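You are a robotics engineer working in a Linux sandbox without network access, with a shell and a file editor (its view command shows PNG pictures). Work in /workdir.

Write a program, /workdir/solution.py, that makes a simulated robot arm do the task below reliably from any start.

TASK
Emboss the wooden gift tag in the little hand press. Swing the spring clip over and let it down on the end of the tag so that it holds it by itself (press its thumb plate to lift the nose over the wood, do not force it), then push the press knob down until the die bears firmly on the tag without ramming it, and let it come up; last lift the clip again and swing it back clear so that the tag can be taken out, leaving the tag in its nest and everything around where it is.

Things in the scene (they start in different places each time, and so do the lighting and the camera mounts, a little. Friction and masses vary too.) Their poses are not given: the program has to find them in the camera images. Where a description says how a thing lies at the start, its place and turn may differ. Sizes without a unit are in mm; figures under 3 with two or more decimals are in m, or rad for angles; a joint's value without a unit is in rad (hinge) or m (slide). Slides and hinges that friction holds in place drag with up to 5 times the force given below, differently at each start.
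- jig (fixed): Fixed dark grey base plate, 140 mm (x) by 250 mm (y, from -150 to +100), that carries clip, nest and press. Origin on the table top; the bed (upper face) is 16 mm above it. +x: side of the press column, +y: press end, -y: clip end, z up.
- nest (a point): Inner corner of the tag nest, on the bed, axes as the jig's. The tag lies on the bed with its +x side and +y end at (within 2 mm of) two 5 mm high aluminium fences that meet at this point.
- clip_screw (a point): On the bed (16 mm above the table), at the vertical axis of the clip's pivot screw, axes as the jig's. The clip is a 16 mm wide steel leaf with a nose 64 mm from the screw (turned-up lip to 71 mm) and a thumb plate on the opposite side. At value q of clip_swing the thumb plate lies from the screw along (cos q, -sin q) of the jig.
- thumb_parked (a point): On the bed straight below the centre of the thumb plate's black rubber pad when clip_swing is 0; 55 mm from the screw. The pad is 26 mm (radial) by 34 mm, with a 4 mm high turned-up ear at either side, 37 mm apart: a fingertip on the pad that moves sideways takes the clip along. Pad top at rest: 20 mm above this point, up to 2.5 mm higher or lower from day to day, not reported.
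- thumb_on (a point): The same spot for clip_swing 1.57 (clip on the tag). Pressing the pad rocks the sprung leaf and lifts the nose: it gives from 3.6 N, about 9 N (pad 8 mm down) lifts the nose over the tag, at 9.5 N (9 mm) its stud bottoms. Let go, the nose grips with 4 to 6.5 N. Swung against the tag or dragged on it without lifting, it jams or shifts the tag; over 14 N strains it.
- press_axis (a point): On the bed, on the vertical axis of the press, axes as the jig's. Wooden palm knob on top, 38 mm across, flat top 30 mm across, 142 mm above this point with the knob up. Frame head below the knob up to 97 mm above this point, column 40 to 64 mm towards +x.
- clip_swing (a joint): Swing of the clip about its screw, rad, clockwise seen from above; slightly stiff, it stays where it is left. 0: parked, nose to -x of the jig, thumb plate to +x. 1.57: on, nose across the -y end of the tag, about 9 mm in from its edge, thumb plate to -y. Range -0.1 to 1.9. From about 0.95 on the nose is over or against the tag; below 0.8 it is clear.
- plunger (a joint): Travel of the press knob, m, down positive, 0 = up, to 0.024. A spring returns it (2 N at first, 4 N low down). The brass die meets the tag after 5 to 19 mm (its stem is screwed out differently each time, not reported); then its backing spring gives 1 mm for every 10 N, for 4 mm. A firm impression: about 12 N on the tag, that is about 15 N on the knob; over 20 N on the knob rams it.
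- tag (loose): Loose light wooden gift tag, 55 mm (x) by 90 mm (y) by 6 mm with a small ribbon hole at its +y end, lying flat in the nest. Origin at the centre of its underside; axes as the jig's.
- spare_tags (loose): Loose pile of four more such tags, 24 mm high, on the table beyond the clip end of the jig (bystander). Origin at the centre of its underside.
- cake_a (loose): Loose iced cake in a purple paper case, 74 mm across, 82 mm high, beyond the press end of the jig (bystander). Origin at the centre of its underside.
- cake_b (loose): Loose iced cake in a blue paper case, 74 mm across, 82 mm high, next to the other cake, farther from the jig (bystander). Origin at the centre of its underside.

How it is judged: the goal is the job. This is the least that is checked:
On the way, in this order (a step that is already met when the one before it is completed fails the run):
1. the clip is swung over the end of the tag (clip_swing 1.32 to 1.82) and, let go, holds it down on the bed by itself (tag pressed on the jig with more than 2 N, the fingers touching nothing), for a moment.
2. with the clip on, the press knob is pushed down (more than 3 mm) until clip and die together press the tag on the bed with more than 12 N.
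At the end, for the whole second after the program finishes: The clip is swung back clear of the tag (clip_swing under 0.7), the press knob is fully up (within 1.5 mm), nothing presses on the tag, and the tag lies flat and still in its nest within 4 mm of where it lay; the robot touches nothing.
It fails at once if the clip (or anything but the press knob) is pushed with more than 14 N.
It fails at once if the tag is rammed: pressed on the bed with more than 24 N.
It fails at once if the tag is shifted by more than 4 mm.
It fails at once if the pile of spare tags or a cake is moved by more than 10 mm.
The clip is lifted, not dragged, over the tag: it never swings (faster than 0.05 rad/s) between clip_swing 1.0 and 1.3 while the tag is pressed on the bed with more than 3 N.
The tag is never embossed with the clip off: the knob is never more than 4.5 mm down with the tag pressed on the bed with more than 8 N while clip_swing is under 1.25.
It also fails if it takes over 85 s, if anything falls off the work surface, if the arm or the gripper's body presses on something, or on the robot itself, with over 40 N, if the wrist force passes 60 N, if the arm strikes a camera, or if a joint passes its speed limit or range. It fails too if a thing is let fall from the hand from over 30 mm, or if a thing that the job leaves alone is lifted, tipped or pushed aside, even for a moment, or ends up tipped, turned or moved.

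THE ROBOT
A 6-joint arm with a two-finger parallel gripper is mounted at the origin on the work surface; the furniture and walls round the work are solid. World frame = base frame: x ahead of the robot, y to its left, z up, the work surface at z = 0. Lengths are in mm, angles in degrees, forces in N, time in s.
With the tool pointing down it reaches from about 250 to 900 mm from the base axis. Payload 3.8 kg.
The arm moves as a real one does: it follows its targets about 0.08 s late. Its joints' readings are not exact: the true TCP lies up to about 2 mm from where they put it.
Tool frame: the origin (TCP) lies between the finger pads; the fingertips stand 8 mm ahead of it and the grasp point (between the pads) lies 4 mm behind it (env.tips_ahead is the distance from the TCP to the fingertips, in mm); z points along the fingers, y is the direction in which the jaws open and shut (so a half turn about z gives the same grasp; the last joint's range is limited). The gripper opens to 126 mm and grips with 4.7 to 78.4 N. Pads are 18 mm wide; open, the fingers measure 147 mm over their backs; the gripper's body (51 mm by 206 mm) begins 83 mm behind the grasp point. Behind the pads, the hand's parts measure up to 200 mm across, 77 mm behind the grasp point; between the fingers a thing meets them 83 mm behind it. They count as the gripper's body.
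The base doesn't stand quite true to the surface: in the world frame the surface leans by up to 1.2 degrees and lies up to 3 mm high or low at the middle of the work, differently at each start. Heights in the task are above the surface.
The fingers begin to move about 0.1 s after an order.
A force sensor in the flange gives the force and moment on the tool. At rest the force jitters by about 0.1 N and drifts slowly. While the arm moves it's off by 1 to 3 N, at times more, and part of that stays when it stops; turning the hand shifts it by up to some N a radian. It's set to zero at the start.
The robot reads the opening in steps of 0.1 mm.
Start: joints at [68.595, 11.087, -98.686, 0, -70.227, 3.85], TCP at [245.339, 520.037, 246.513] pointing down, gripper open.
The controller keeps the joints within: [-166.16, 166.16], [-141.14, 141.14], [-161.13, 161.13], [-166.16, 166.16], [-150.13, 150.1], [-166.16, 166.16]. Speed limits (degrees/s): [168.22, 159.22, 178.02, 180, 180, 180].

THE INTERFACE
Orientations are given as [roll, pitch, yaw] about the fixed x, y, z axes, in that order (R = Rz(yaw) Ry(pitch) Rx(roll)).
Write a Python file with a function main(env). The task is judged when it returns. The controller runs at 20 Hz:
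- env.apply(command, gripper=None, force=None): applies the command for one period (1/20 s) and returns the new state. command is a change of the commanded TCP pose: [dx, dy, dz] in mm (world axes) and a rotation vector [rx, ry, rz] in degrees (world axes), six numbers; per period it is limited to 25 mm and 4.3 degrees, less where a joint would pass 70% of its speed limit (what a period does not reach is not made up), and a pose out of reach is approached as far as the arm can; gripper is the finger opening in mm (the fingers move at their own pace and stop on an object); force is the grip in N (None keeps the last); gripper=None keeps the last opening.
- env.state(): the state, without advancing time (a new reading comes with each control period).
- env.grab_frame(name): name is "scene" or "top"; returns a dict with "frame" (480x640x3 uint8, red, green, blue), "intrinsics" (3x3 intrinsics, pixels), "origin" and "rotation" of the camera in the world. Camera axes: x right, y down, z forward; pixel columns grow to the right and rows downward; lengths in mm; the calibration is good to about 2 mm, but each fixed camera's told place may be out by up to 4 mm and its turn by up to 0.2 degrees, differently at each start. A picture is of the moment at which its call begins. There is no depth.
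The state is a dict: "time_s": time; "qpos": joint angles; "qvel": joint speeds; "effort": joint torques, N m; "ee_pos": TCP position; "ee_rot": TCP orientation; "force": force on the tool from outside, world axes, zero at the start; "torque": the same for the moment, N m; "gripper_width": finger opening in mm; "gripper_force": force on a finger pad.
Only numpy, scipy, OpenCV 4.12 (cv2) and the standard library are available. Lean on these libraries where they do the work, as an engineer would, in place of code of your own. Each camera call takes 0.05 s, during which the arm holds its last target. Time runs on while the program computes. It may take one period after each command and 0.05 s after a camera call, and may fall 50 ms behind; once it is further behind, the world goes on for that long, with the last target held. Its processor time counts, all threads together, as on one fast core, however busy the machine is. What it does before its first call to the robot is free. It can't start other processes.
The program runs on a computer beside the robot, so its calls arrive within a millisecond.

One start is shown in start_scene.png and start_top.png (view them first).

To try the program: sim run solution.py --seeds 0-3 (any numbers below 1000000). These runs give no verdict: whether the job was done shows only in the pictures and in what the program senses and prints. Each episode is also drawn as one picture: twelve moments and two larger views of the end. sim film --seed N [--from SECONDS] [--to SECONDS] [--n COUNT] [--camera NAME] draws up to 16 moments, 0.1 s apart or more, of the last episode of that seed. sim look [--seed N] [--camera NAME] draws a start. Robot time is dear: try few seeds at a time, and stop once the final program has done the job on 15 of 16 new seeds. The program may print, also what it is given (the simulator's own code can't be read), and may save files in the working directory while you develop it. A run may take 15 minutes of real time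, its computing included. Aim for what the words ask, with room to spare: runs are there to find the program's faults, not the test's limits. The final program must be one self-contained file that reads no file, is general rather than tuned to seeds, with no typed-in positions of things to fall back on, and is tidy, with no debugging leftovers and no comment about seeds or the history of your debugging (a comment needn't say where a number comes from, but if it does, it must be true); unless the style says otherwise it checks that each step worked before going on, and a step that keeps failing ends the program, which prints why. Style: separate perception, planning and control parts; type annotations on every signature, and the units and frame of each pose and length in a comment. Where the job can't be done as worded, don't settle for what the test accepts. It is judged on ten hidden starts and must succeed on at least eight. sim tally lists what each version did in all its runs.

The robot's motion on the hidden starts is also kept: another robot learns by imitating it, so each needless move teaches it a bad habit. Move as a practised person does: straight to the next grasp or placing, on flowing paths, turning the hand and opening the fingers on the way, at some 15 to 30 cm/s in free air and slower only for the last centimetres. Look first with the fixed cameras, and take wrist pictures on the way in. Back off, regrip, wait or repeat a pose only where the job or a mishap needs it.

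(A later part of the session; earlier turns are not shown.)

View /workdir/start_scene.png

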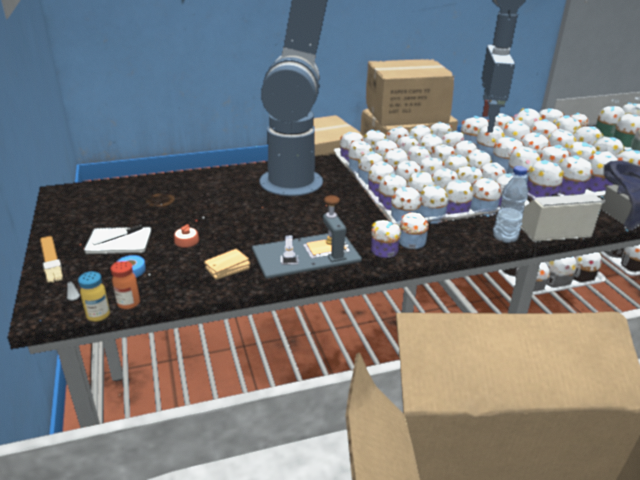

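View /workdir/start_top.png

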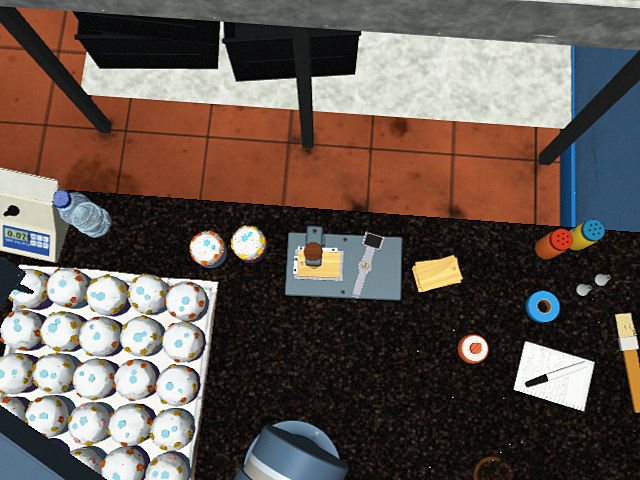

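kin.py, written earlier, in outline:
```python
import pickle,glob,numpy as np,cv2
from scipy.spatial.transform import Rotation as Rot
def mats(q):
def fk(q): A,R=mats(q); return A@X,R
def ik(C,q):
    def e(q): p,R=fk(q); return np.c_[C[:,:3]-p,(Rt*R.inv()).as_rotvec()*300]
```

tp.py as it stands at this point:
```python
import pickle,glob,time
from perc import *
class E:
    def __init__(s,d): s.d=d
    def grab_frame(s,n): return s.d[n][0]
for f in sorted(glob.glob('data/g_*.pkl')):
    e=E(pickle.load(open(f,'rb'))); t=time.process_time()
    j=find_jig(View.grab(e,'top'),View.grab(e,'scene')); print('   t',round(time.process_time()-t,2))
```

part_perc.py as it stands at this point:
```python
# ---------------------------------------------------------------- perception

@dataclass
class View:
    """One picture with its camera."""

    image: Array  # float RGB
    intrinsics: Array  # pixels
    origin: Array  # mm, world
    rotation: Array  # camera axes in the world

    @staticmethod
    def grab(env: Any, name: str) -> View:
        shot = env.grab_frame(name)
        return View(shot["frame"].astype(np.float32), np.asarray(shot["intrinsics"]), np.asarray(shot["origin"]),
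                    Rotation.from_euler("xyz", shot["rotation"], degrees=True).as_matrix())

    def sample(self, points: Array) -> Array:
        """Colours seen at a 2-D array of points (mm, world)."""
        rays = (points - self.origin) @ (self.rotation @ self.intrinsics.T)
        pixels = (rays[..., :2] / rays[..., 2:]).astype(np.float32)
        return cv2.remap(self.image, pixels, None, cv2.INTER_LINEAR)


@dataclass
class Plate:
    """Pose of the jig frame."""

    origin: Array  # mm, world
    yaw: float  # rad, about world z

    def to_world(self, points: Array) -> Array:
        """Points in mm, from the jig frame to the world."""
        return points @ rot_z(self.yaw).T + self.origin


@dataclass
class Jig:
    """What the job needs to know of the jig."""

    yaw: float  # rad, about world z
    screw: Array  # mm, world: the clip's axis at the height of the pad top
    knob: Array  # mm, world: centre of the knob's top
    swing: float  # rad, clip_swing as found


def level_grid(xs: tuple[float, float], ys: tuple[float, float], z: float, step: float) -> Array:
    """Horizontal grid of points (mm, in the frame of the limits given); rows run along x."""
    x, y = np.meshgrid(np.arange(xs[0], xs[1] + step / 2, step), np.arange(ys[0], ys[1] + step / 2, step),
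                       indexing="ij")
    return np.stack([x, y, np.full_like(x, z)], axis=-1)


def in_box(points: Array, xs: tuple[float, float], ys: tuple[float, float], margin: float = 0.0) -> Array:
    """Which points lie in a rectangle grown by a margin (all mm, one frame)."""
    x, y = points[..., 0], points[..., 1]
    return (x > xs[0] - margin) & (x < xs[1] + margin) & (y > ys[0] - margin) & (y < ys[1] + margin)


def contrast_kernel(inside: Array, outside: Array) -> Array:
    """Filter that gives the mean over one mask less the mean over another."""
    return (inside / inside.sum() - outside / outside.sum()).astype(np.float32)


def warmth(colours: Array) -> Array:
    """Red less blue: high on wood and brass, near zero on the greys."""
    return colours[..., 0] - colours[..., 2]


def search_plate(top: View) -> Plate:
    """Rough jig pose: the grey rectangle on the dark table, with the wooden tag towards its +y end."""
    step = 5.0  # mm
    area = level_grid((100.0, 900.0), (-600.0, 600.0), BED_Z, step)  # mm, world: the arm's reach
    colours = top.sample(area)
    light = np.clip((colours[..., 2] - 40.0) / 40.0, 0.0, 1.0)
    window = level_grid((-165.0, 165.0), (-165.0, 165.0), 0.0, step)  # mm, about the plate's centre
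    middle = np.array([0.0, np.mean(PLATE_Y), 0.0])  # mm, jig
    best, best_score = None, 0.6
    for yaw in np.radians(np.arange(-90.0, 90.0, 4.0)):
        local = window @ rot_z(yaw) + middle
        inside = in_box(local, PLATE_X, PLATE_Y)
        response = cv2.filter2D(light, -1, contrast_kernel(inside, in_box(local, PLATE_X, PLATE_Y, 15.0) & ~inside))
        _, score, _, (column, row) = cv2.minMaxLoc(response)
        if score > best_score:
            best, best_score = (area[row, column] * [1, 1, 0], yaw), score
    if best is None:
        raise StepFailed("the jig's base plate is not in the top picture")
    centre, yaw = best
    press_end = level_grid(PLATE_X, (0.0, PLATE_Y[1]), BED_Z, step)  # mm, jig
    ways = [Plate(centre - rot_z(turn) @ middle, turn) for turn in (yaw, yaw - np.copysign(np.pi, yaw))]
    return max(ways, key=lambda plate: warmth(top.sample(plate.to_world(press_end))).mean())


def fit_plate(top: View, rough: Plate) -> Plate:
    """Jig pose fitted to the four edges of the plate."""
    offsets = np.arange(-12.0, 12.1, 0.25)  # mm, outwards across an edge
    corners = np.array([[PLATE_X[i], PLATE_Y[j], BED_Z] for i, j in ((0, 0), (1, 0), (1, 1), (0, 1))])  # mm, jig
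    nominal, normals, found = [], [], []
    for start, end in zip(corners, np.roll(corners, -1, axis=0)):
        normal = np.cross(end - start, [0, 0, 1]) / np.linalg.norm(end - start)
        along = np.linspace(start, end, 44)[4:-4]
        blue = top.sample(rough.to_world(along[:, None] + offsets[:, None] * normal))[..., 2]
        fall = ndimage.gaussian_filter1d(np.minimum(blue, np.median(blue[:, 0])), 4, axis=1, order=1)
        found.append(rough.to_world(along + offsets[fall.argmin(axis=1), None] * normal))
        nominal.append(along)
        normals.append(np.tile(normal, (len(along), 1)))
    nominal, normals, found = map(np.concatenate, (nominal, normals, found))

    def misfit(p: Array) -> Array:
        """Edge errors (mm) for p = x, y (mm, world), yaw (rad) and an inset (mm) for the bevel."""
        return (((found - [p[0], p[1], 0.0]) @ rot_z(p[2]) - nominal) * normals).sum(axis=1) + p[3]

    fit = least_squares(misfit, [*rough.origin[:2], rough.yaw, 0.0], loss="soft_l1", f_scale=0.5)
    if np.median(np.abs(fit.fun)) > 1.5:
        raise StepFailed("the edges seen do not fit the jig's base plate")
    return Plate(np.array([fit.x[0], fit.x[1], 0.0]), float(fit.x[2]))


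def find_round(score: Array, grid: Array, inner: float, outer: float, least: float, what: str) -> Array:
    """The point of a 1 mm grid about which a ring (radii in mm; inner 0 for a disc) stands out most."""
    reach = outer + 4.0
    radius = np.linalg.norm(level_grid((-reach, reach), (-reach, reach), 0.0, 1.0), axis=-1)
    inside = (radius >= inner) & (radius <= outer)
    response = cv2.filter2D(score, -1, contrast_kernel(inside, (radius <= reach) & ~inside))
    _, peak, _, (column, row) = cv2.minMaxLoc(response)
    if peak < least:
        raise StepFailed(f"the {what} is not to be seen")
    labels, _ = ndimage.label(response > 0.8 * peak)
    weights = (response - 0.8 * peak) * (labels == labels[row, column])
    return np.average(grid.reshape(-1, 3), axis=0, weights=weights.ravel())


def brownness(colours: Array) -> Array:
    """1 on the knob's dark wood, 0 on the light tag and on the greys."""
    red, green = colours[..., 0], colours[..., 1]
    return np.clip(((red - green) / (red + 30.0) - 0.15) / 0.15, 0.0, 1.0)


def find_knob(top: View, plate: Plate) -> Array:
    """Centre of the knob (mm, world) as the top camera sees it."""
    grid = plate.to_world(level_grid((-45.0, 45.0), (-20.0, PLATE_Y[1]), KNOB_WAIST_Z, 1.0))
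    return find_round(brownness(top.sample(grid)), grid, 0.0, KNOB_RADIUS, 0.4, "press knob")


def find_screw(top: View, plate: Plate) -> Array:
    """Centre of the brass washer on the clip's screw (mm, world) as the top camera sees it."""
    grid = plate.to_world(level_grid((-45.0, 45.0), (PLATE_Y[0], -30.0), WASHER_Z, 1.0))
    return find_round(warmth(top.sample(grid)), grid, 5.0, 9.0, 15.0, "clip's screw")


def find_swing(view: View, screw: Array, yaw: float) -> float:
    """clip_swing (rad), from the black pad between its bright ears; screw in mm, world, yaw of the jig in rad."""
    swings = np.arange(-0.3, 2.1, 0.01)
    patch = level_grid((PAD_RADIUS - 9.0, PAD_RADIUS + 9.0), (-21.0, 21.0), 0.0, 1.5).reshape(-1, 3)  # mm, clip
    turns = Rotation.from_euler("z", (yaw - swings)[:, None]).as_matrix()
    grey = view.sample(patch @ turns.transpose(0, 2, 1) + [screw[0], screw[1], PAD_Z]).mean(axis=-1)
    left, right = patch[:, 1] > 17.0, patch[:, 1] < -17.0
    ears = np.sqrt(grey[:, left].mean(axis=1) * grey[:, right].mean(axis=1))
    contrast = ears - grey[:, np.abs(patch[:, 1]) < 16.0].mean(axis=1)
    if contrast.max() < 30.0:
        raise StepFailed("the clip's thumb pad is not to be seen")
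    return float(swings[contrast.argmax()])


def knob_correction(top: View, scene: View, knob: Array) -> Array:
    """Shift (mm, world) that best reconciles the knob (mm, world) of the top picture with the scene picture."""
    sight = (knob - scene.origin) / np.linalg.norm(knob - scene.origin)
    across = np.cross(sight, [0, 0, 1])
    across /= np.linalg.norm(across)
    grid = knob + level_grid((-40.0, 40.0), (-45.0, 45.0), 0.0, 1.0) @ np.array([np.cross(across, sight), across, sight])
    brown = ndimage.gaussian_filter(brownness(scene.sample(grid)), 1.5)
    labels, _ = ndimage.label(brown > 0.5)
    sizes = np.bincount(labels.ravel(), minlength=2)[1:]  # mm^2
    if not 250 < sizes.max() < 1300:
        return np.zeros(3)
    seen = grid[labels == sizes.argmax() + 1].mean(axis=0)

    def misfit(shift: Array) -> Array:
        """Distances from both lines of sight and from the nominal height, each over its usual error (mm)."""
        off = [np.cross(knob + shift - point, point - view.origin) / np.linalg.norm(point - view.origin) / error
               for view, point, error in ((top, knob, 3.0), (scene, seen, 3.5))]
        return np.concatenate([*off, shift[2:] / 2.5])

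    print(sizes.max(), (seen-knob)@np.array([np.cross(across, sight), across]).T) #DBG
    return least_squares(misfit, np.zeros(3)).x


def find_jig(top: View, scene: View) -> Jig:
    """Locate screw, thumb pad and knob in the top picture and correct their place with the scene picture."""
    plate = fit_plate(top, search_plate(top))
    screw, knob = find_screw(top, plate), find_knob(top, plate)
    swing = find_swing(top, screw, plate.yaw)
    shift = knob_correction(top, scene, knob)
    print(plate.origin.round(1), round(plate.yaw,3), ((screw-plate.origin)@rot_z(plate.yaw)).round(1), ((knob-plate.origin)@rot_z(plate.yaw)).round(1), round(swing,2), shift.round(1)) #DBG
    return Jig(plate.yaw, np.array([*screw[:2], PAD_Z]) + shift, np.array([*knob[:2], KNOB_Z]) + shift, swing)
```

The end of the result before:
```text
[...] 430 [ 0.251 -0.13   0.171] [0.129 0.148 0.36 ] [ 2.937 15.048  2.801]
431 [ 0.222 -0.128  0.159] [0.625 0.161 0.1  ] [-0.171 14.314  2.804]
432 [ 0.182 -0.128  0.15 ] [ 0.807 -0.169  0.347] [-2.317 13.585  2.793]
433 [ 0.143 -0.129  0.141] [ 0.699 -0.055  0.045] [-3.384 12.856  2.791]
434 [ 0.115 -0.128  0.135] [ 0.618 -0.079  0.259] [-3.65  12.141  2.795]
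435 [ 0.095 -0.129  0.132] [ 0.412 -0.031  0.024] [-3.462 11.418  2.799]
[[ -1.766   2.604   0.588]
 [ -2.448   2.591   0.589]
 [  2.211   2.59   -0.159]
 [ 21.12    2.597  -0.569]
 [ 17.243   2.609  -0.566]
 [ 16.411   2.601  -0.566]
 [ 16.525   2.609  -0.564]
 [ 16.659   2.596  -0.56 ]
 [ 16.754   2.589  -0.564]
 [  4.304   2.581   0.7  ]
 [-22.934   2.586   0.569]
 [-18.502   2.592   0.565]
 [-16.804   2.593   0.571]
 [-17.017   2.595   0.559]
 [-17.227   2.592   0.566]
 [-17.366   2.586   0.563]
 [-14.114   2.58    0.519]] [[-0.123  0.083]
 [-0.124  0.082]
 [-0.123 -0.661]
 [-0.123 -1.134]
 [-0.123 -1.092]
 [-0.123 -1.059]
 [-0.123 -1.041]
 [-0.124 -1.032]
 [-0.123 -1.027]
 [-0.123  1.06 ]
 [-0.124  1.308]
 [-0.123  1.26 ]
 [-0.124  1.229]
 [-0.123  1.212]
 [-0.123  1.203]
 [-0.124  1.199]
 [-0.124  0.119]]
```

```bash
cd /workdir; cat > idn2.py <<'E'
from kin import *
import kin
LL=kin.LL[:1]+[pickle.load(open('data/old_e2.pkl','rb'))]
D=[]
for L in LL:
    g=lambda k:np.array([l[k] for l in L]); q=g('qpos'); D.append((q,np.degrees(ik(g('cmd'),np.radians(q))),g('qvel'),g('effort')))
for j in (0,1,2,4):
    AA=[];bb=[]
    for q,qc,v,ef in D:
        n=np.arange(105,len(q)); e=(qc-q)[:,j]; dq=np.diff(qc[:,j],prepend=0); dqm=np.diff(q[:,j],prepend=0)
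        st=np.abs(dqm)<.004; m=st[n]&st[n-1]&st[n-2]
        AA.append(np.c_[dq[n],dq[n-1],dq[n-2],dq[n-3],dq[n-4],dq[n-5],e[n-6],np.ones(len(n))][m]); bb.append((ef[n,j]-ef[n-1,j])[m])
    A=np.vstack(AA);b=np.concatenate(bb); x=np.linalg.lstsq(A,b,rcond=None)[0]; print(j+1,x,np.std(A@x-b),np.std(b))
    AA=[];bb=[]
    for q,qc,v,ef in D:
        n=np.arange(105,len(q)-1); dq=np.diff(q[:,j],prepend=0)*20; m=(np.abs(dq[n])>.2)&(np.abs(dq[n+1]-dq[n])<.08)&(np.abs(dq[n-1]-dq[n])<.1); r=np.radians(q)
        AA.append(np.c_[np.sign(dq[n]),dq[n],np.sin(r[n,1]),np.sin(r[n,1]-r[n,2])][m]); bb.append(ef[n,j][m])
    A=np.vstack(AA);b=np.concatenate(bb); x=np.linalg.lstsq(A,b,rcond=None)[0]; print('   fric,visc,g',x,np.std(A@x-b))
E
python3 idn2.py
```

```text
1 [ 45.64   48.368 -11.331  17.726  29.299   7.413   8.893   0.057] 0.28719908298603364 1.7371810633046394
   fric,visc,g [16.158  0.371 -0.476 -0.362] 0.096884530912919
2 [61.962 70.333  5.868 12.246 13.564 16.4   11.098 -0.852] 0.9069645602483555 6.053459049439715
   fric,visc,g [ 26.471   0.494 -56.566 -24.736] 0.5196576952083359
3 [21.118 28.179  7.042  7.432  9.499  6.3    4.242  0.129] 0.3547259344849905 1.6812296975570409
   fric,visc,g [ 9.99   0.137  0.167 25.063] 0.08400650127935118
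5 [ 2.991  6.427  3.453  2.706  2.453  2.097  1.601 -0.219] 0.05457659143456939 0.3374736423479954
   fric,visc,g [2.777 0.021 0.008 0.009] 0.008652383757915192
```

```bash
cd /workdir; python3 - <<'E'
s=open('part_perc.py').read()
a=s.index("    brown = ndimage.gaussian_filter(brownness(scene"); b=s.index("    def misfit(shift")
s=s[:a]+'''    x, y = level_grid((-24.0, 24.0), (-24.0, 24.0), 0.0, 1.0)[..., :2].T
    outline = np.hypot(y / 11.0, x / KNOB_RADIUS).T  # 1 on the knob's outline as seen aslant
    try:
        seen = best_match(warmth(scene.sample(grid)), grid, contrast_kernel(outline <= 1, (outline > 1) & (outline < 1.3)), 12.0, "press knob")
    except StepFailed:
        return np.zeros(3)

'''.replace("    x, y = level_grid((-24.0, 24.0), (-24.0, 24.0), 0.0, 1.0)[..., :2].T\n    outline = np.hypot(y / 11.0, x / KNOB_RADIUS).T","    outline = np.linalg.norm(level_grid((-25.0, 25.0), (-25.0, 25.0), 0.0, 1.0) / [11.0, KNOB_RADIUS, 1.0], axis=-1)")+s[b:]
s=s.replace("    print(sizes.max(), (seen","    print((seen")
a=s.index("def find_round"); b=s.index("def brownness")
s=s[:a]+'''def ring_kernel(inner: float, outer: float) -> Array:
    """Filter on a 1 mm grid that answers to a ring (radii in mm; inner 0 for a disc)."""
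    reach = outer + 4.0
    radius = np.linalg.norm(level_grid((-reach, reach), (-reach, reach), 0.0, 1.0), axis=-1)
    inside = (radius >= inner) & (radius <= outer)
    return contrast_kernel(inside, (radius <= reach) & ~inside)


def best_match(score: Array, grid: Array, kernel: Array, least: float, what: str) -> Array:
    """The point of a grid (mm, world) where a filter answers most strongly to the scores on it."""
    response = cv2.filter2D(score, -1, kernel)
    _, peak, _, (column, row) = cv2.minMaxLoc(response)
    if peak < least:
        raise StepFailed(f"the {what} is not to be seen")
    labels, _ = ndimage.label(response > 0.8 * peak)
    weights = (response - 0.8 * peak) * (labels == labels[row, column])
    return np.average(grid.reshape(-1, 3), axis=0, weights=weights.ravel())


'''+s[b:]
s=s.replace('find_round(brownness(top.sample(grid)), grid, 0.0, KNOB_RADIUS,','best_match(brownness(top.sample(grid)), grid, ring_kernel(0.0, KNOB_RADIUS),').replace('find_round(warmth(top.sample(grid)), grid, 5.0, 9.0,','best_match(warmth(top.sample(grid)), grid, ring_kernel(5.0, 9.0),')
s=s.replace("    if peak < least:","    print(what,round(peak,2),end=' ') #DBG\n    if peak < least:").replace("    if contrast.max()","    print('pad',contrast.max().round(),end=' ') #DBG\n    if contrast.max()")
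open('part_perc.py','w').write(s)
E
cat part_head.py part_perc.py > perc.py; python3 tp.py | grep -v '  t'
cat > part_arm.py <<'E'
# ---------------------------------------------------------------- control

PERIOD = 0.05  # s
FLANGE_TO_TIPS = 0.21  # m: lever of a sideways force on the fingertips about the force sensor

# The arm's chain: offset of each joint from the one before (mm, in that one's frame) and its axis.
LINK_OFFSETS = np.array([[0, 0, 0], [0, 15.4, 309.58], [0, 0, 459.83], [0, 0, 515.69], [0, -54.02, 0], [0, 0, 339.86]])
JOINT_AXES = np.array([[0, 0, 1], [0, 1, 0], [0, -1, 0], [0, 0, 1], [0, -1, 0], [0, 0, 1]], dtype=float)
# The servos of joints 1 to 5, as measured on the arm.
SERVO_STIFFNESS = np.degrees([85.0, 125.0, 45.0, 9.0, 9.0])  # N m/rad
SERVO_DAMPING_TIME = 0.055  # s: damping over stiffness
JOINT_FRICTION = np.array([16.2, 26.5, 10.0, 2.8, 2.8])  # N m, sliding
BREAKAWAY_EXTRA = 0.15  # share of the sliding friction added to start a joint that sticks


def kinematics(q: Array) -> tuple[Array, Array, Array]:
    """For joint angles (rad): TCP position (mm, world), rotation of the last link, position Jacobian (mm/rad)."""
    position, rotation, origins, axes = np.zeros(3), np.eye(3), [], []
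    for offset, axis, turn in zip(LINK_OFFSETS, JOINT_AXES, Rotation.from_rotvec(JOINT_AXES * q[:, None]).as_matrix()):
        position = position + rotation @ offset
        origins.append(position)
        axes.append(rotation @ axis)
        rotation = rotation @ turn
    return position, rotation, np.cross(axes, position - np.array(origins)).T


def gravity_torque(q: Array) -> Array:
    """Torque (N m) with which joints 1 to 5 carry the arm at joint angles q (rad), the hand pointing down."""
    forearm = 25.0 * np.sin(q[1] - q[2])
    return np.array([0.0, -56.4 * np.sin(q[1]) - forearm, forearm, 0.0, 0.0])


class Arm:
    """Leads the shut fingertips, pointing down. A pose is [x, y, z (mm, world) of the tips, hand yaw (rad)].

    The joints stick for about 0.45 degrees (4 mm at the tips) whenever they reverse, far more than the clip
    allows. Fine steps therefore add to each joint's target what its friction and load take, and keep the
    wrist's two tilting joints still.
    """

    def __init__(self, env: Any) -> None:
        self.env = env
        self.state = env.state()
        self.command = np.radians(self.state["qpos"])  # rad: joint targets last sent
        self.goals = [self.command.copy()] * 3  # rad: joint angles wanted in the last periods, newest last
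        self.pose = np.array([*self.tips, self.command[0] - self.command[5]])  # last pose asked for
        self.joint_step = np.zeros(6)  # rad: movement in the last period
        self.direction = np.zeros(5)  # the way each joint is being driven: -1, 0 or 1
        self.servo_bias = np.zeros(5)  # N m: what the servos' integrators hold
        self.force_zero, self.torque_zero = 0.0, np.zeros(3)  # N (z), N m; world
        self.readings: list[Array] = []  # per period: z force (N) and moment (N m), world

    @property
    def tips(self) -> Array:
        """Measured place of the fingertips (mm, world)."""
        return self.state["ee_pos"] - [0.0, 0.0, self.env.tips_ahead]

    @property
    def push(self) -> float:
        """Force (N) with which the fingertips press down."""
        return float(self.state["force"][2] - self.force_zero)

    @property
    def side_force(self) -> Array:
        """Level force on the fingertips (N, world), from the moment, which turning the hand disturbs least."""
        torque = self.state["torque"] - self.torque_zero
        return np.array([-torque[1], torque[0], 0.0]) / FLANGE_TO_TIPS

    def tare(self, periods: int) -> None:
        """Take the mean reading of the last periods, spent touching nothing, as zero."""
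        mean = np.mean(self.readings[-periods:], axis=0)
        self.force_zero, self.torque_zero = mean[0], mean[1:]

    def step(self, pose: Array, fine: bool = False) -> None:
        """Head for a pose for one period."""
        goal = self._solve(pose, fine)
        self.goals = self.goals[1:] + [goal]
        command = goal + np.append(self._friction_lead(), 0.0) if fine else goal
        if not fine:
            self.direction = np.sign(goal - self.goals[1])[:5] * [1, 1, 1, 0, 0]
        self._send(command)
        self.pose = np.array(pose, dtype=float)

    def _solve(self, pose: Array, fine: bool) -> Array:
        """Joint angles (rad) for a pose; unless the step is fine, the wrist eases back to plumb."""
        q = self.goals[-1].copy()
        tilt = 0.0 if fine else 0.7 * (q[1] - q[2] - q[4] - np.pi)  # rad
        q[3] *= 1.0 if fine else 0.7
        for _ in range(3):
            if not fine:
                q[4] = q[1] - q[2] - np.pi - tilt
            position, rotation, jacobian = kinematics(q)
            columns = jacobian[:, :3] + (0.0 if fine else np.outer(jacobian[:, 4], [0, 1, -1]))
            q[:3] += np.linalg.solve(columns, pose[:3] - position - rotation[:, 2] * self.env.tips_ahead)
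        q[5] = q[0] - pose[3]
        return q

    def _friction_lead(self) -> Array:
        """How far (rad) the targets of joints 1 to 5 must lead for the joints to follow the goals."""
        q = np.radians(self.state["qpos"])
        error = (0.6 * self.goals[0] + 0.4 * self.goals[1] - q)[:5] * [1, 1, 1, 0, 0]  # allows for the arm's lag
        wanted = (self.goals[2] - self.goals[1])[:5] + 0.5 * error
        asked = np.abs(wanted) > np.radians(0.008)
        self.direction = np.where(asked, np.sign(wanted), self.direction)
        stuck = asked & (self.joint_step[:5] * self.direction < np.radians(0.004))
        load = -kinematics(q)[2][2, :5] * 1e-3 * min(self.push, 10.0)  # N m
        torque = JOINT_FRICTION * self.direction * (1.0 + BREAKAWAY_EXTRA * stuck) + load
        return (torque - self.servo_bias) / SERVO_STIFFNESS + 0.5 * error

    def _send(self, command: Array) -> None:
        """Apply joint targets (rad) for one period and update the estimates."""
        (old, old_turn, _), (new, new_turn, _) = kinematics(self.command), kinematics(command)
        turn = Rotation.from_matrix(new_turn @ old_turn.T).as_rotvec(degrees=True)
        before = np.radians(self.state["qpos"])
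        self.state = self.env.apply([*(new - old), *turn], gripper=0.0)
        q = np.radians(self.state["qpos"])
        self.joint_step = q - before
        stretch = (self.command + command) / 2 - q - SERVO_DAMPING_TIME * self.joint_step / PERIOD  # rad
        bias = self.state["effort"][:5] - gravity_torque(q) - SERVO_STIFFNESS * stretch[:5]
        self.servo_bias += 0.25 * (bias - self.servo_bias)
        self.command = command
        self.readings.append(np.array([self.state["force"][2], *self.state["torque"]]))


E
cat > part_exp.py <<'E'
import pickle,time
LOG=[];TAG=[0]
_st=Arm.step
def st(s,pose,fine=False):
    _st(s,pose,fine); LOG.append(dict(s.state,tag=TAG[0],pose=s.pose,tips=s.tips,push=s.push,side=s.side_force,goal=s.goals[-1],cmd=s.command,bias=s.servo_bias.copy(),dir=s.direction.copy()))
Arm.step=st
def main(env):
    j=find_jig(View.grab(env,'top'),View.grab(env,'scene')); a=Arm(env)
    try: run(a,j)
    finally: pickle.dump((LOG,j.screw,j.yaw),open('data/r_%d.pkl'%time.time_ns(),'wb'))
def run(a,j):
    def arc(q,z,r=62): return np.array([*(j.screw[:2]+r*np.array([np.cos(j.yaw-q),np.sin(j.yaw-q)])),z,j.yaw-q+np.pi/2])
    p0=a.pose.copy(); p1=arc(j.swing,p0[2]); p3=arc(j.swing,52)
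    for t in np.linspace(0,1,75):
        t=t*t*(3-2*t); a.step(p0*(1-t)**3+p1*3*t*(1-t)+p3*t**3)
    def dz(v,adm=True): a.step(a.pose+[*(.02*a.side_force[:2]*adm),v/20,0],True)
    def press():
        for i in range(8): dz(-10,False)
        a.tare(5)
        while a.push<2: dz(-10,False)
        z0=a.tips[2]; h=[]
        while a.push<6.5: dz(-6)
        while True:
            dz(-1.5); h.append(a.push)
            if a.push>11 or len(h)>6 and a.push>np.mean(h[-6:-2])+1.2: break
        return a.tips[2]
    def swing(q0,q1,z,n=60):
        r=62.; c=a.pose-arc(q0,a.pose[2]); z0=a.pose[2]
        for t in np.linspace(0,1,n):
            q=q0+(q1-q0)*t*t*(3-2*t); r+=.02*a.side_force[:2]@[np.cos(j.yaw-q),np.sin(j.yaw-q)]
            a.step(arc(q,min(z,z0+t*n*.2),r)+c,True)
    TAG[0]=1; z=press(); TAG[0]=2
    for i in range(5): dz(4)
    TAG[0]=3; swing(j.swing,1.55,a.pose[2])
    TAG[0]=4
    while a.push>1.5: dz(5)
    for i in range(25): dz(10,False)
    TAG[0]=5; z=press(); TAG[0]=6
    for i in range(5): dz(4)
    TAG[0]=7; swing(1.55,.3,a.pose[2])
    TAG[0]=8
    while a.push>1.5: dz(8)
    for i in range(10): dz(30,False)
E
cat part_head.py part_perc.py part_arm.py part_exp.py > exp4.py; sim run exp4.py --seeds 0
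cat > pr.py <<'E'
from kin import *
import sys
f=sorted(glob.glob('data/r_*'))[int(sys.argv[1]) if len(sys.argv)>1 else -1]
L,sc,yaw=pickle.load(open(f,'rb'))[:3]; L=L[60:]; g=lambda k:np.array([l[k] for l in L]); t=g('time_s'); P=g('pose'); T=g('tips')
Pd=.4*np.roll(P,1,0)+.6*np.roll(P,2,0); Pd[:2]=P[:2]; G=g('goal'); Gd=.4*np.roll(G,1,0)+.6*np.roll(G,2,0)
Pd=.4*P+.6*np.roll(P,1,0);Gd=.4*np.roll(G,1,0)+.6*np.roll(G,2,0); Pd=.4*np.roll(P,1,0)+.6*np.roll(P,2,0)
d=T[:,:2]-sc[:2]; r=np.hypot(*d.T); u=d/r[:,None]; q=yaw-np.arctan2(d[:,1],d[:,0]); S=g('side')
plot([('z',[P[:,2],T[:,2]],(22,48)),('err xyz',list((T-Pd[:,:3]).T),(-2,2)),('push, radial, tangential',[g('push'),(S[:,:2]*u).sum(1),S[:,0]*u[:,1]-S[:,1]*u[:,0]],(-8,17)),('q',[q],(0,1.7)),('r',[r],(52,70)),('joint err',list((np.degrees(Gd)-g('qpos')).T[:5]),(-.3,.3)),('bias',list((g('bias')/[16,26,10,2.8,2.8]).T),(-2,2)),('dir',list((g('dir')[:,:3]*[1,.8,.6]).T))],t,'pics/r.png',H=220)
E
python3 pr.py
```

View /workdir/pics/r.png

```text
clip's screw 76.53 press knob 0.88 pad 158.0 press knob 35.2 [-2.85527393 -3.63665294]
[444.9 -49.4   0. ] 0.011 [  0.7 -69.9  38. ] [  3.4  39.4 152. ] 0.07 [ 0.2 -1.7 -0.8]
clip's screw 70.95 press knob 0.89 pad 159.0 press knob 33.16 [13.8730479   1.41455071]
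[422.2 -62.2   0. ] -0.231 [  0.  -70.6  38. ] [  1.6  38.5 152. ] 0.24 [-3.2  1.6  4.2]
clip's screw 73.41 press knob 0.9 pad 142.0 press knob 43.46 [-3.89220619  1.62986281]
[ 441.1 -179.9    0. ] -0.001 [ -0.6 -69.8  38. ] [ -1.7  38.7 152. ] 0.03 [ 1.3  0.4 -1.2]
clip's screw 79.65 press knob 0.91 pad 157.0 press knob 41.79 [1.1723373  1.11830526]
[434.5 -74.8   0. ] -0.037 [ -0.3 -70.7  38. ] [  0.8  37.  152. ] 0.05 [-0.1  0.5  0.3]
clip's screw 75.4 press knob 0.89 pad 143.0 press knob 34.31 [ 3.4142671  -3.65587864]
[446.3 -80.3   0. ] 0.0 [ -0.3 -70.   38. ] [  1.1  37.  152. ] 0.31 [-1.4 -1.2  1.1]
clip's screw 79.58 press knob 0.87 pad 136.0 press knob 37.15 [ 6.14580422 -4.60513599]
[469.4 -34.3   0. ] -0.119 [  0.7 -69.8  38. ] [  3.2  40.5 152. ] 0.13 [-2.3 -1.4  1.9]
clip's screw 66.29 press knob 0.85 pad 137.0 press knob 39.09 [ 3.64102864 -1.40593103]
[471.4  41.9   0. ] 0.028 [  0.1 -70.2  38. ] [  2.6  40.3 152. ] 0.05 [-1.1 -0.3  1.1]
clip's screw 72.9 press knob 0.88 pad 136.0 press knob 44.52 [5.3247226  2.47055384]
[475.4  37.    0. ] -0.011 [ -0.6 -70.4  38. ] [ -0.3  38.2 152. ] 0.22 [-0.9  1.4  1.5]
seed 0: ran (26.17 s, 0.07 s of it while the program computed)
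  peaks (forces smoothed over 0.04 s; joint_speed as a share of its limit): {'wrist_N': 13.59, 'joint_speed': 0.38}
  printed:
    clip's screw 70.95 press knob 0.89 pad 159.0 press knob 32.94 [13.79901603  1.32378603]
    [422.2 -62.2   0. ] -0.231 [  0.  -70.6  38. ] [  1.6  38.5 152. ] 0.24 [-3.2  1.6  4.2]
seed 0 drawn, picture: /workdir/pics/film_14_0.png
1 run
```

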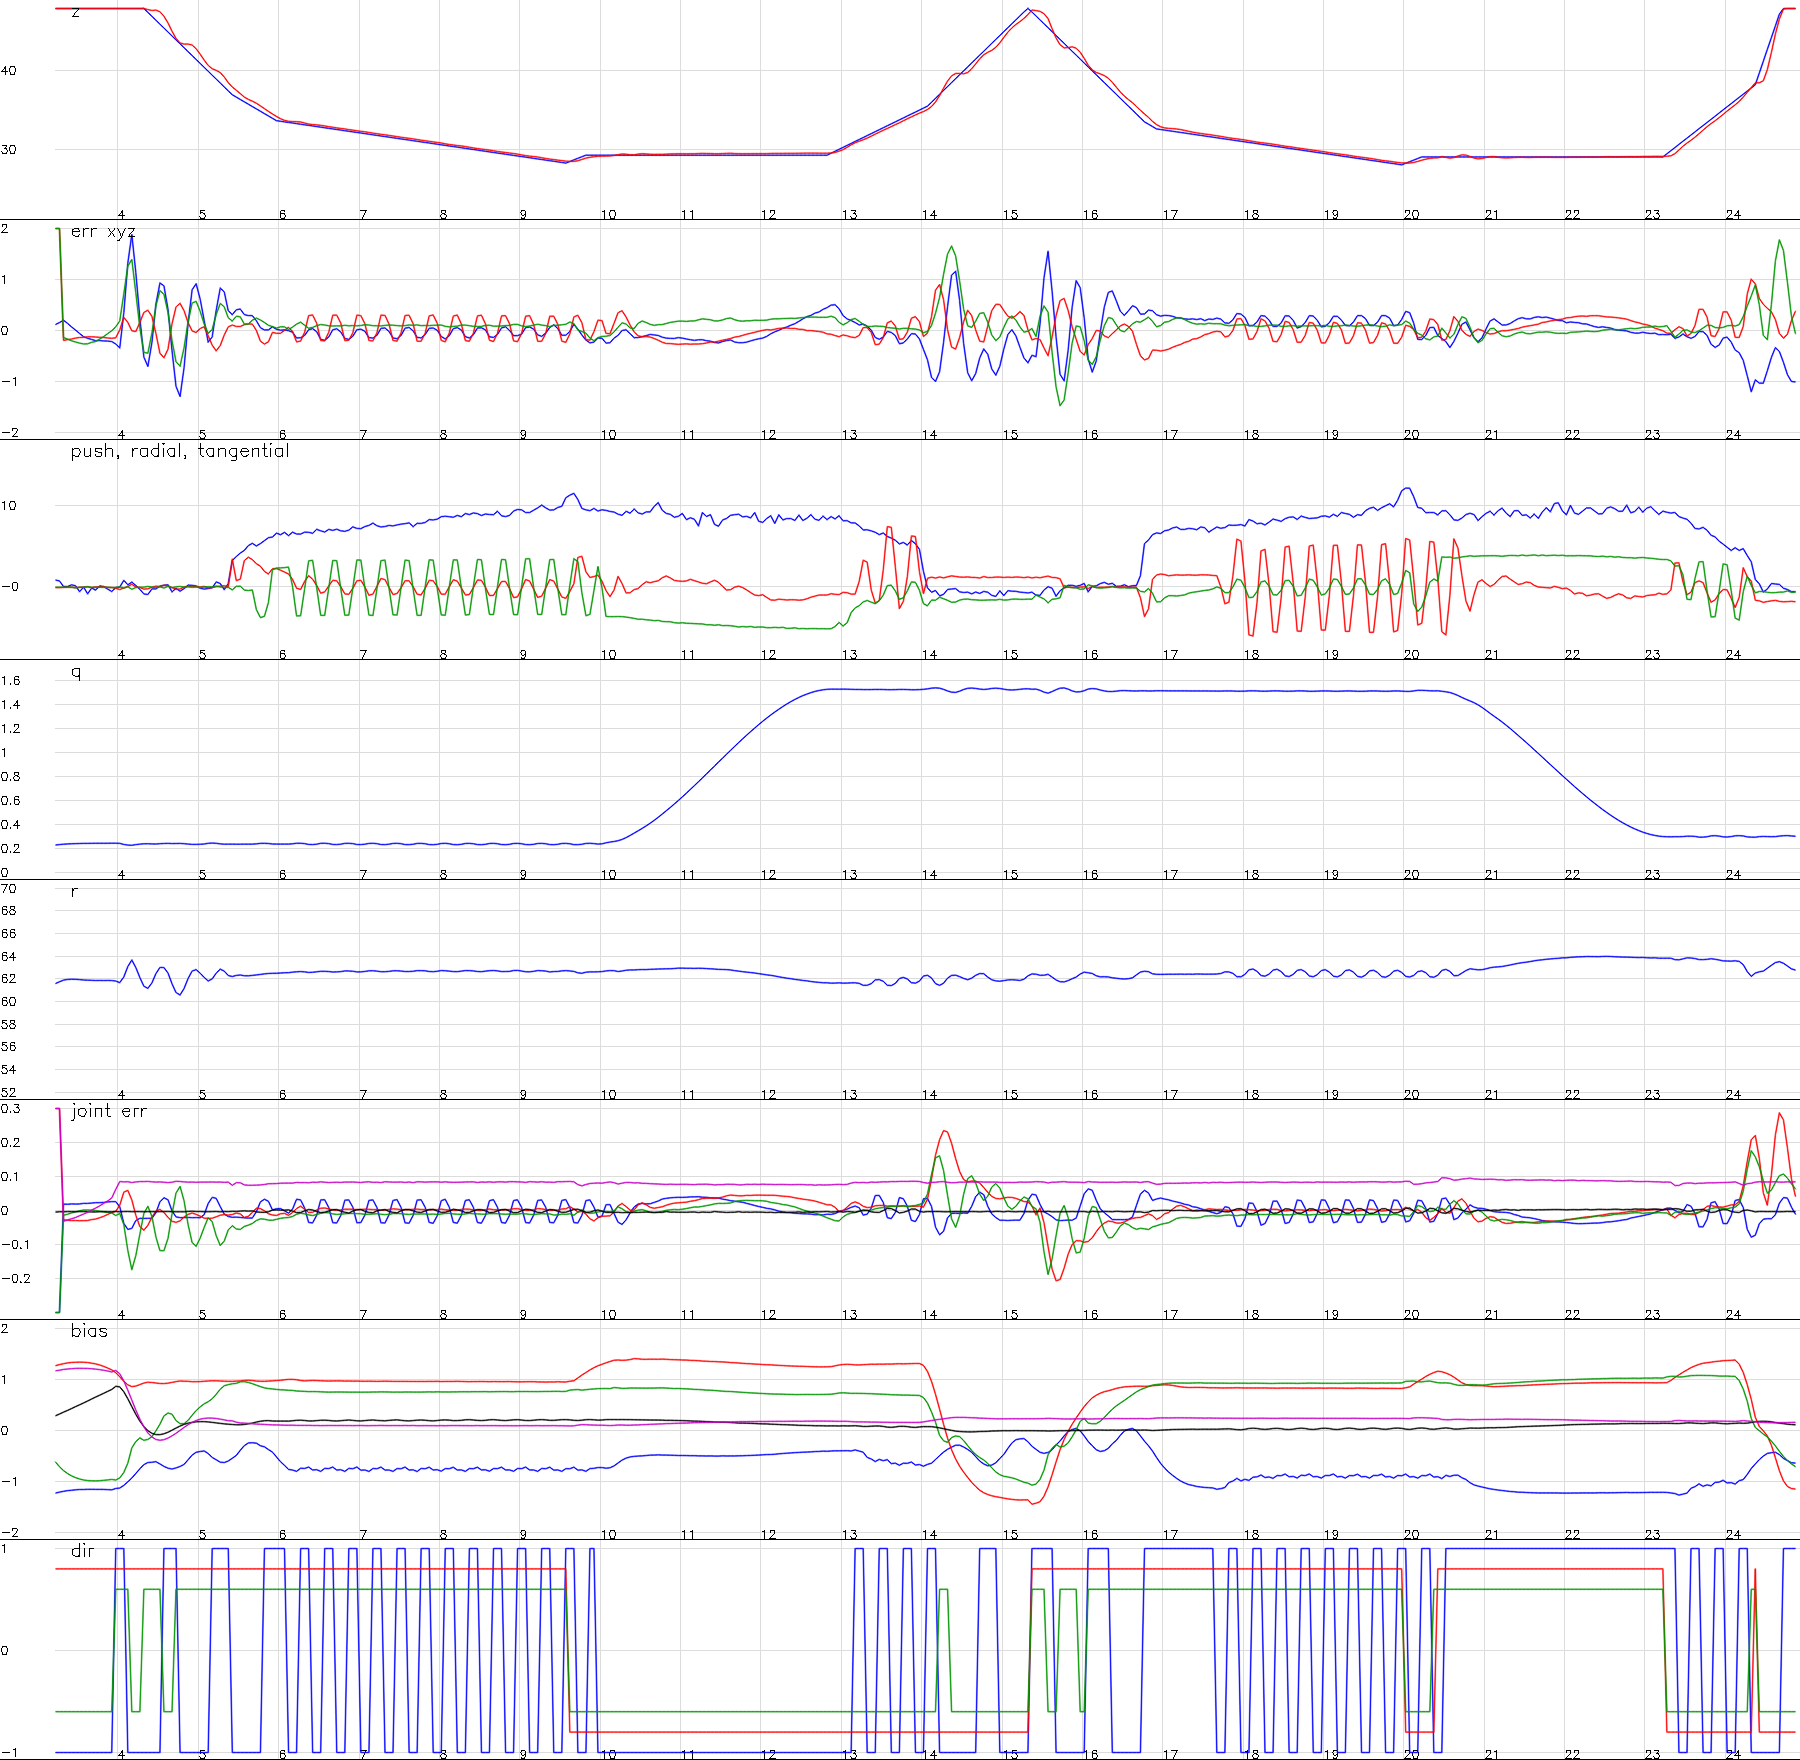

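```bash
cd /workdir; python3 - <<'E'
s=open('part_arm.py').read()
s=s.replace("[85.0, 125.0, 45.0, 9.0, 9.0]","[63.0, 105.0, 43.0, 9.0, 9.0]")
s=s.replace("""        command = goal + np.append(self._friction_lead(), 0.0) if fine else goal
        if not fine:
            self.direction = np.sign(goal - self.goals[1])[:5] * [1, 1, 1, 0, 0]
""","""        command = goal.copy()
        if fine and self.push > 1.5:
            command[:5] += self._friction_lead()
        else:
            self.direction[:] = 0.0
""")
s=s.replace("""        wanted = (self.goals[2] - self.goals[1])[:5] + 0.5 * error
        asked = np.abs(wanted) > np.radians(0.008)
        self.direction = np.where(asked, np.sign(wanted), self.direction)
        stuck = asked & (self.joint_step[:5] * self.direction < np.radians(0.004))
""","""        wanted = (self.goals[2] - self.goals[1])[:5] + 0.3 * error
        moving = (np.abs(self.joint_step[:5]) > np.radians(0.004)) & (self.joint_step[:5] * wanted > 0)
        asked = (moving | (np.abs(wanted) > np.radians(0.015))) & (np.arange(5) < 3)
        self.direction = np.where(asked, np.sign(wanted), self.direction)
""").replace("JOINT_FRICTION * self.direction * (1.0 + BREAKAWAY_EXTRA * stuck) + load","JOINT_FRICTION * self.direction + load").replace("BREAKAWAY_EXTRA = 0.15  # share of the sliding friction added to start a joint that sticks\n","")
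open('part_arm.py','w').write(s)
s=open('part_exp.py').read()
s=s.replace("    def dz(v,adm=True): a.step(a.pose+[*(.02*a.side_force[:2]*adm),v/20,0],True)","""    def dz(v,adm=True):
        u=np.array([np.sin(a.pose[3]),-np.cos(a.pose[3])]); f=a.side_force[:2]@u; f-=np.clip(f,-2.5,2.5)
        a.step(a.pose+[*(.015*f*u*adm),v/20,0],True)""").replace("a.push<6.5","a.push<8").replace("dz(-1.5)","dz(-2)").replace("range(25): dz(10","range(15): dz(15").replace("n=60","n=45")
open('part_exp.py','w').write(s)
E
cat part_head.py part_perc.py part_arm.py part_exp.py > exp4.py; for s in 1 2 3 4; do sim run exp4.py --seeds $s | grep -v -e drawn -e run -e screw; done; python3 pr.py
cat > an.py <<'E'
from kin import *
import sys
for f in sorted(glob.glob('data/r_*'))[-int(sys.argv[1]):]:
    L,sc,yaw=pickle.load(open(f,'rb'))[:3]; g=lambda k:np.array([l[k] for l in L]); tag=g('tag'); z=g('tips')[:,2]; F=g('push'); S=g('side'); Y=g('pose')[:,3]; R=S[:,0]*np.sin(Y)-S[:,1]*np.cos(Y)
    o=''
    for tg in (1,5):
        i=np.where(tag==tg)[0][9:]; c=i[np.argmax(F[i]>2)]; m=np.arange(c+2,i[-1]-3); m=m[z[m]<z[i[-1]]+6]; p=np.polyfit(z[m],F[m],1)
        o+='contact %.1f F0 %.1f stud %.1f (d %.1f) Fstud %.1f k %.2f | '%((z[c]+z[c-1])/2,F[c+1],z[i[-1]-1],(z[c]+z[c-1])/2-z[i[-1]-1],np.polyval(p,z[i[-1]-1]),-p[0])
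    print(o,'drag %.1f'%np.median(np.linalg.norm(S[tag==7],axis=1)),'max %.1f'%np.hypot(F,np.linalg.norm(S,axis=1)).max(),'Fz bias',F[tag==4][-6:].mean().round(1))
E
python3 an.py 5
```

View /workdir/pics/r.png

```text
seed 1: ran (21.51 s, 0.06 s of it while the program computed)
  peaks (forces smoothed over 0.04 s; joint_speed as a share of its limit): {'wrist_N': 19.01, 'joint_speed': 0.4}
  printed:
    [444.9 -49.4   0. ] 0.011 [  0.7 -69.9  38. ] [  3.4  39.4 152. ] 0.07 [ 0.2 -1.7 -0.8]
seed 2: ran (20.71 s, 0.06 s of it while the program computed)
  peaks (forces smoothed over 0.04 s; joint_speed as a share of its limit): {'wrist_N': 11.76, 'joint_speed': 0.41}
  printed:
    [434.5 -74.8   0. ] -0.037 [ -0.3 -70.7  38. ] [  0.8  37.  152. ] 0.05 [-0.1  0.5  0.3]
seed 3: ran (20.75 s, 0.05 s of it while the program computed)
  peaks (forces smoothed over 0.04 s; joint_speed as a share of its limit): {'wrist_N': 17.32, 'joint_speed': 0.48}
  printed:
    [ 441.1 -179.9    0. ] -0.001 [ -0.6 -69.8  38. ] [ -1.7  38.7 152. ] 0.03 [ 1.3  0.4 -1.2]
seed 4: ran (20.97 s, 0.07 s of it while the program computed)
  peaks (forces smoothed over 0.04 s; joint_speed as a share of its limit): {'wrist_N': 19.84, 'joint_speed': 0.36}
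  printed:
    [469.4 -34.3   0. ] -0.119 [  0.7 -69.8  38. ] [  3.2  40.5 152. ] 0.13 [-2.3 -1.4  1.9]
contact 38.3 F0 3.8 stud 28.6 (d 9.7) Fstud 9.8 k 0.66 | contact 34.8 F0 5.8 stud 28.4 (d 6.4) Fstud 9.6 k 0.64 |  drag 3.9 max 13.7 Fz bias -0.6
contact 36.8 F0 4.0 stud 27.8 (d 9.0) Fstud 10.1 k 0.70 | contact 35.9 F0 5.6 stud 28.5 (d 7.4) Fstud 9.4 k 0.44 |  drag 4.5 max 20.3 Fz bias -0.1
contact 32.4 F0 3.4 stud 22.4 (d 10.0) Fstud 8.9 k 0.59 | contact 26.8 F0 7.0 stud 21.6 (d 5.1) Fstud 9.7 k 0.55 |  drag 1.4 max 12.1 Fz bias -0.9
contact 33.4 F0 3.0 stud 23.5 (d 9.9) Fstud 8.6 k 0.53 | contact 29.1 F0 7.7 stud 22.6 (d 6.5) Fstud 8.6 k 0.30 |  drag 1.3 max 18.2 Fz bias -1.3
contact 40.1 F0 5.4 stud 31.8 (d 8.3) Fstud 10.7 k 0.76 | contact 39.2 F0 6.5 stud 32.0 (d 7.1) Fstud 10.2 k 0.61 |  drag 6.6 max 22.1 Fz bias -0.7
```

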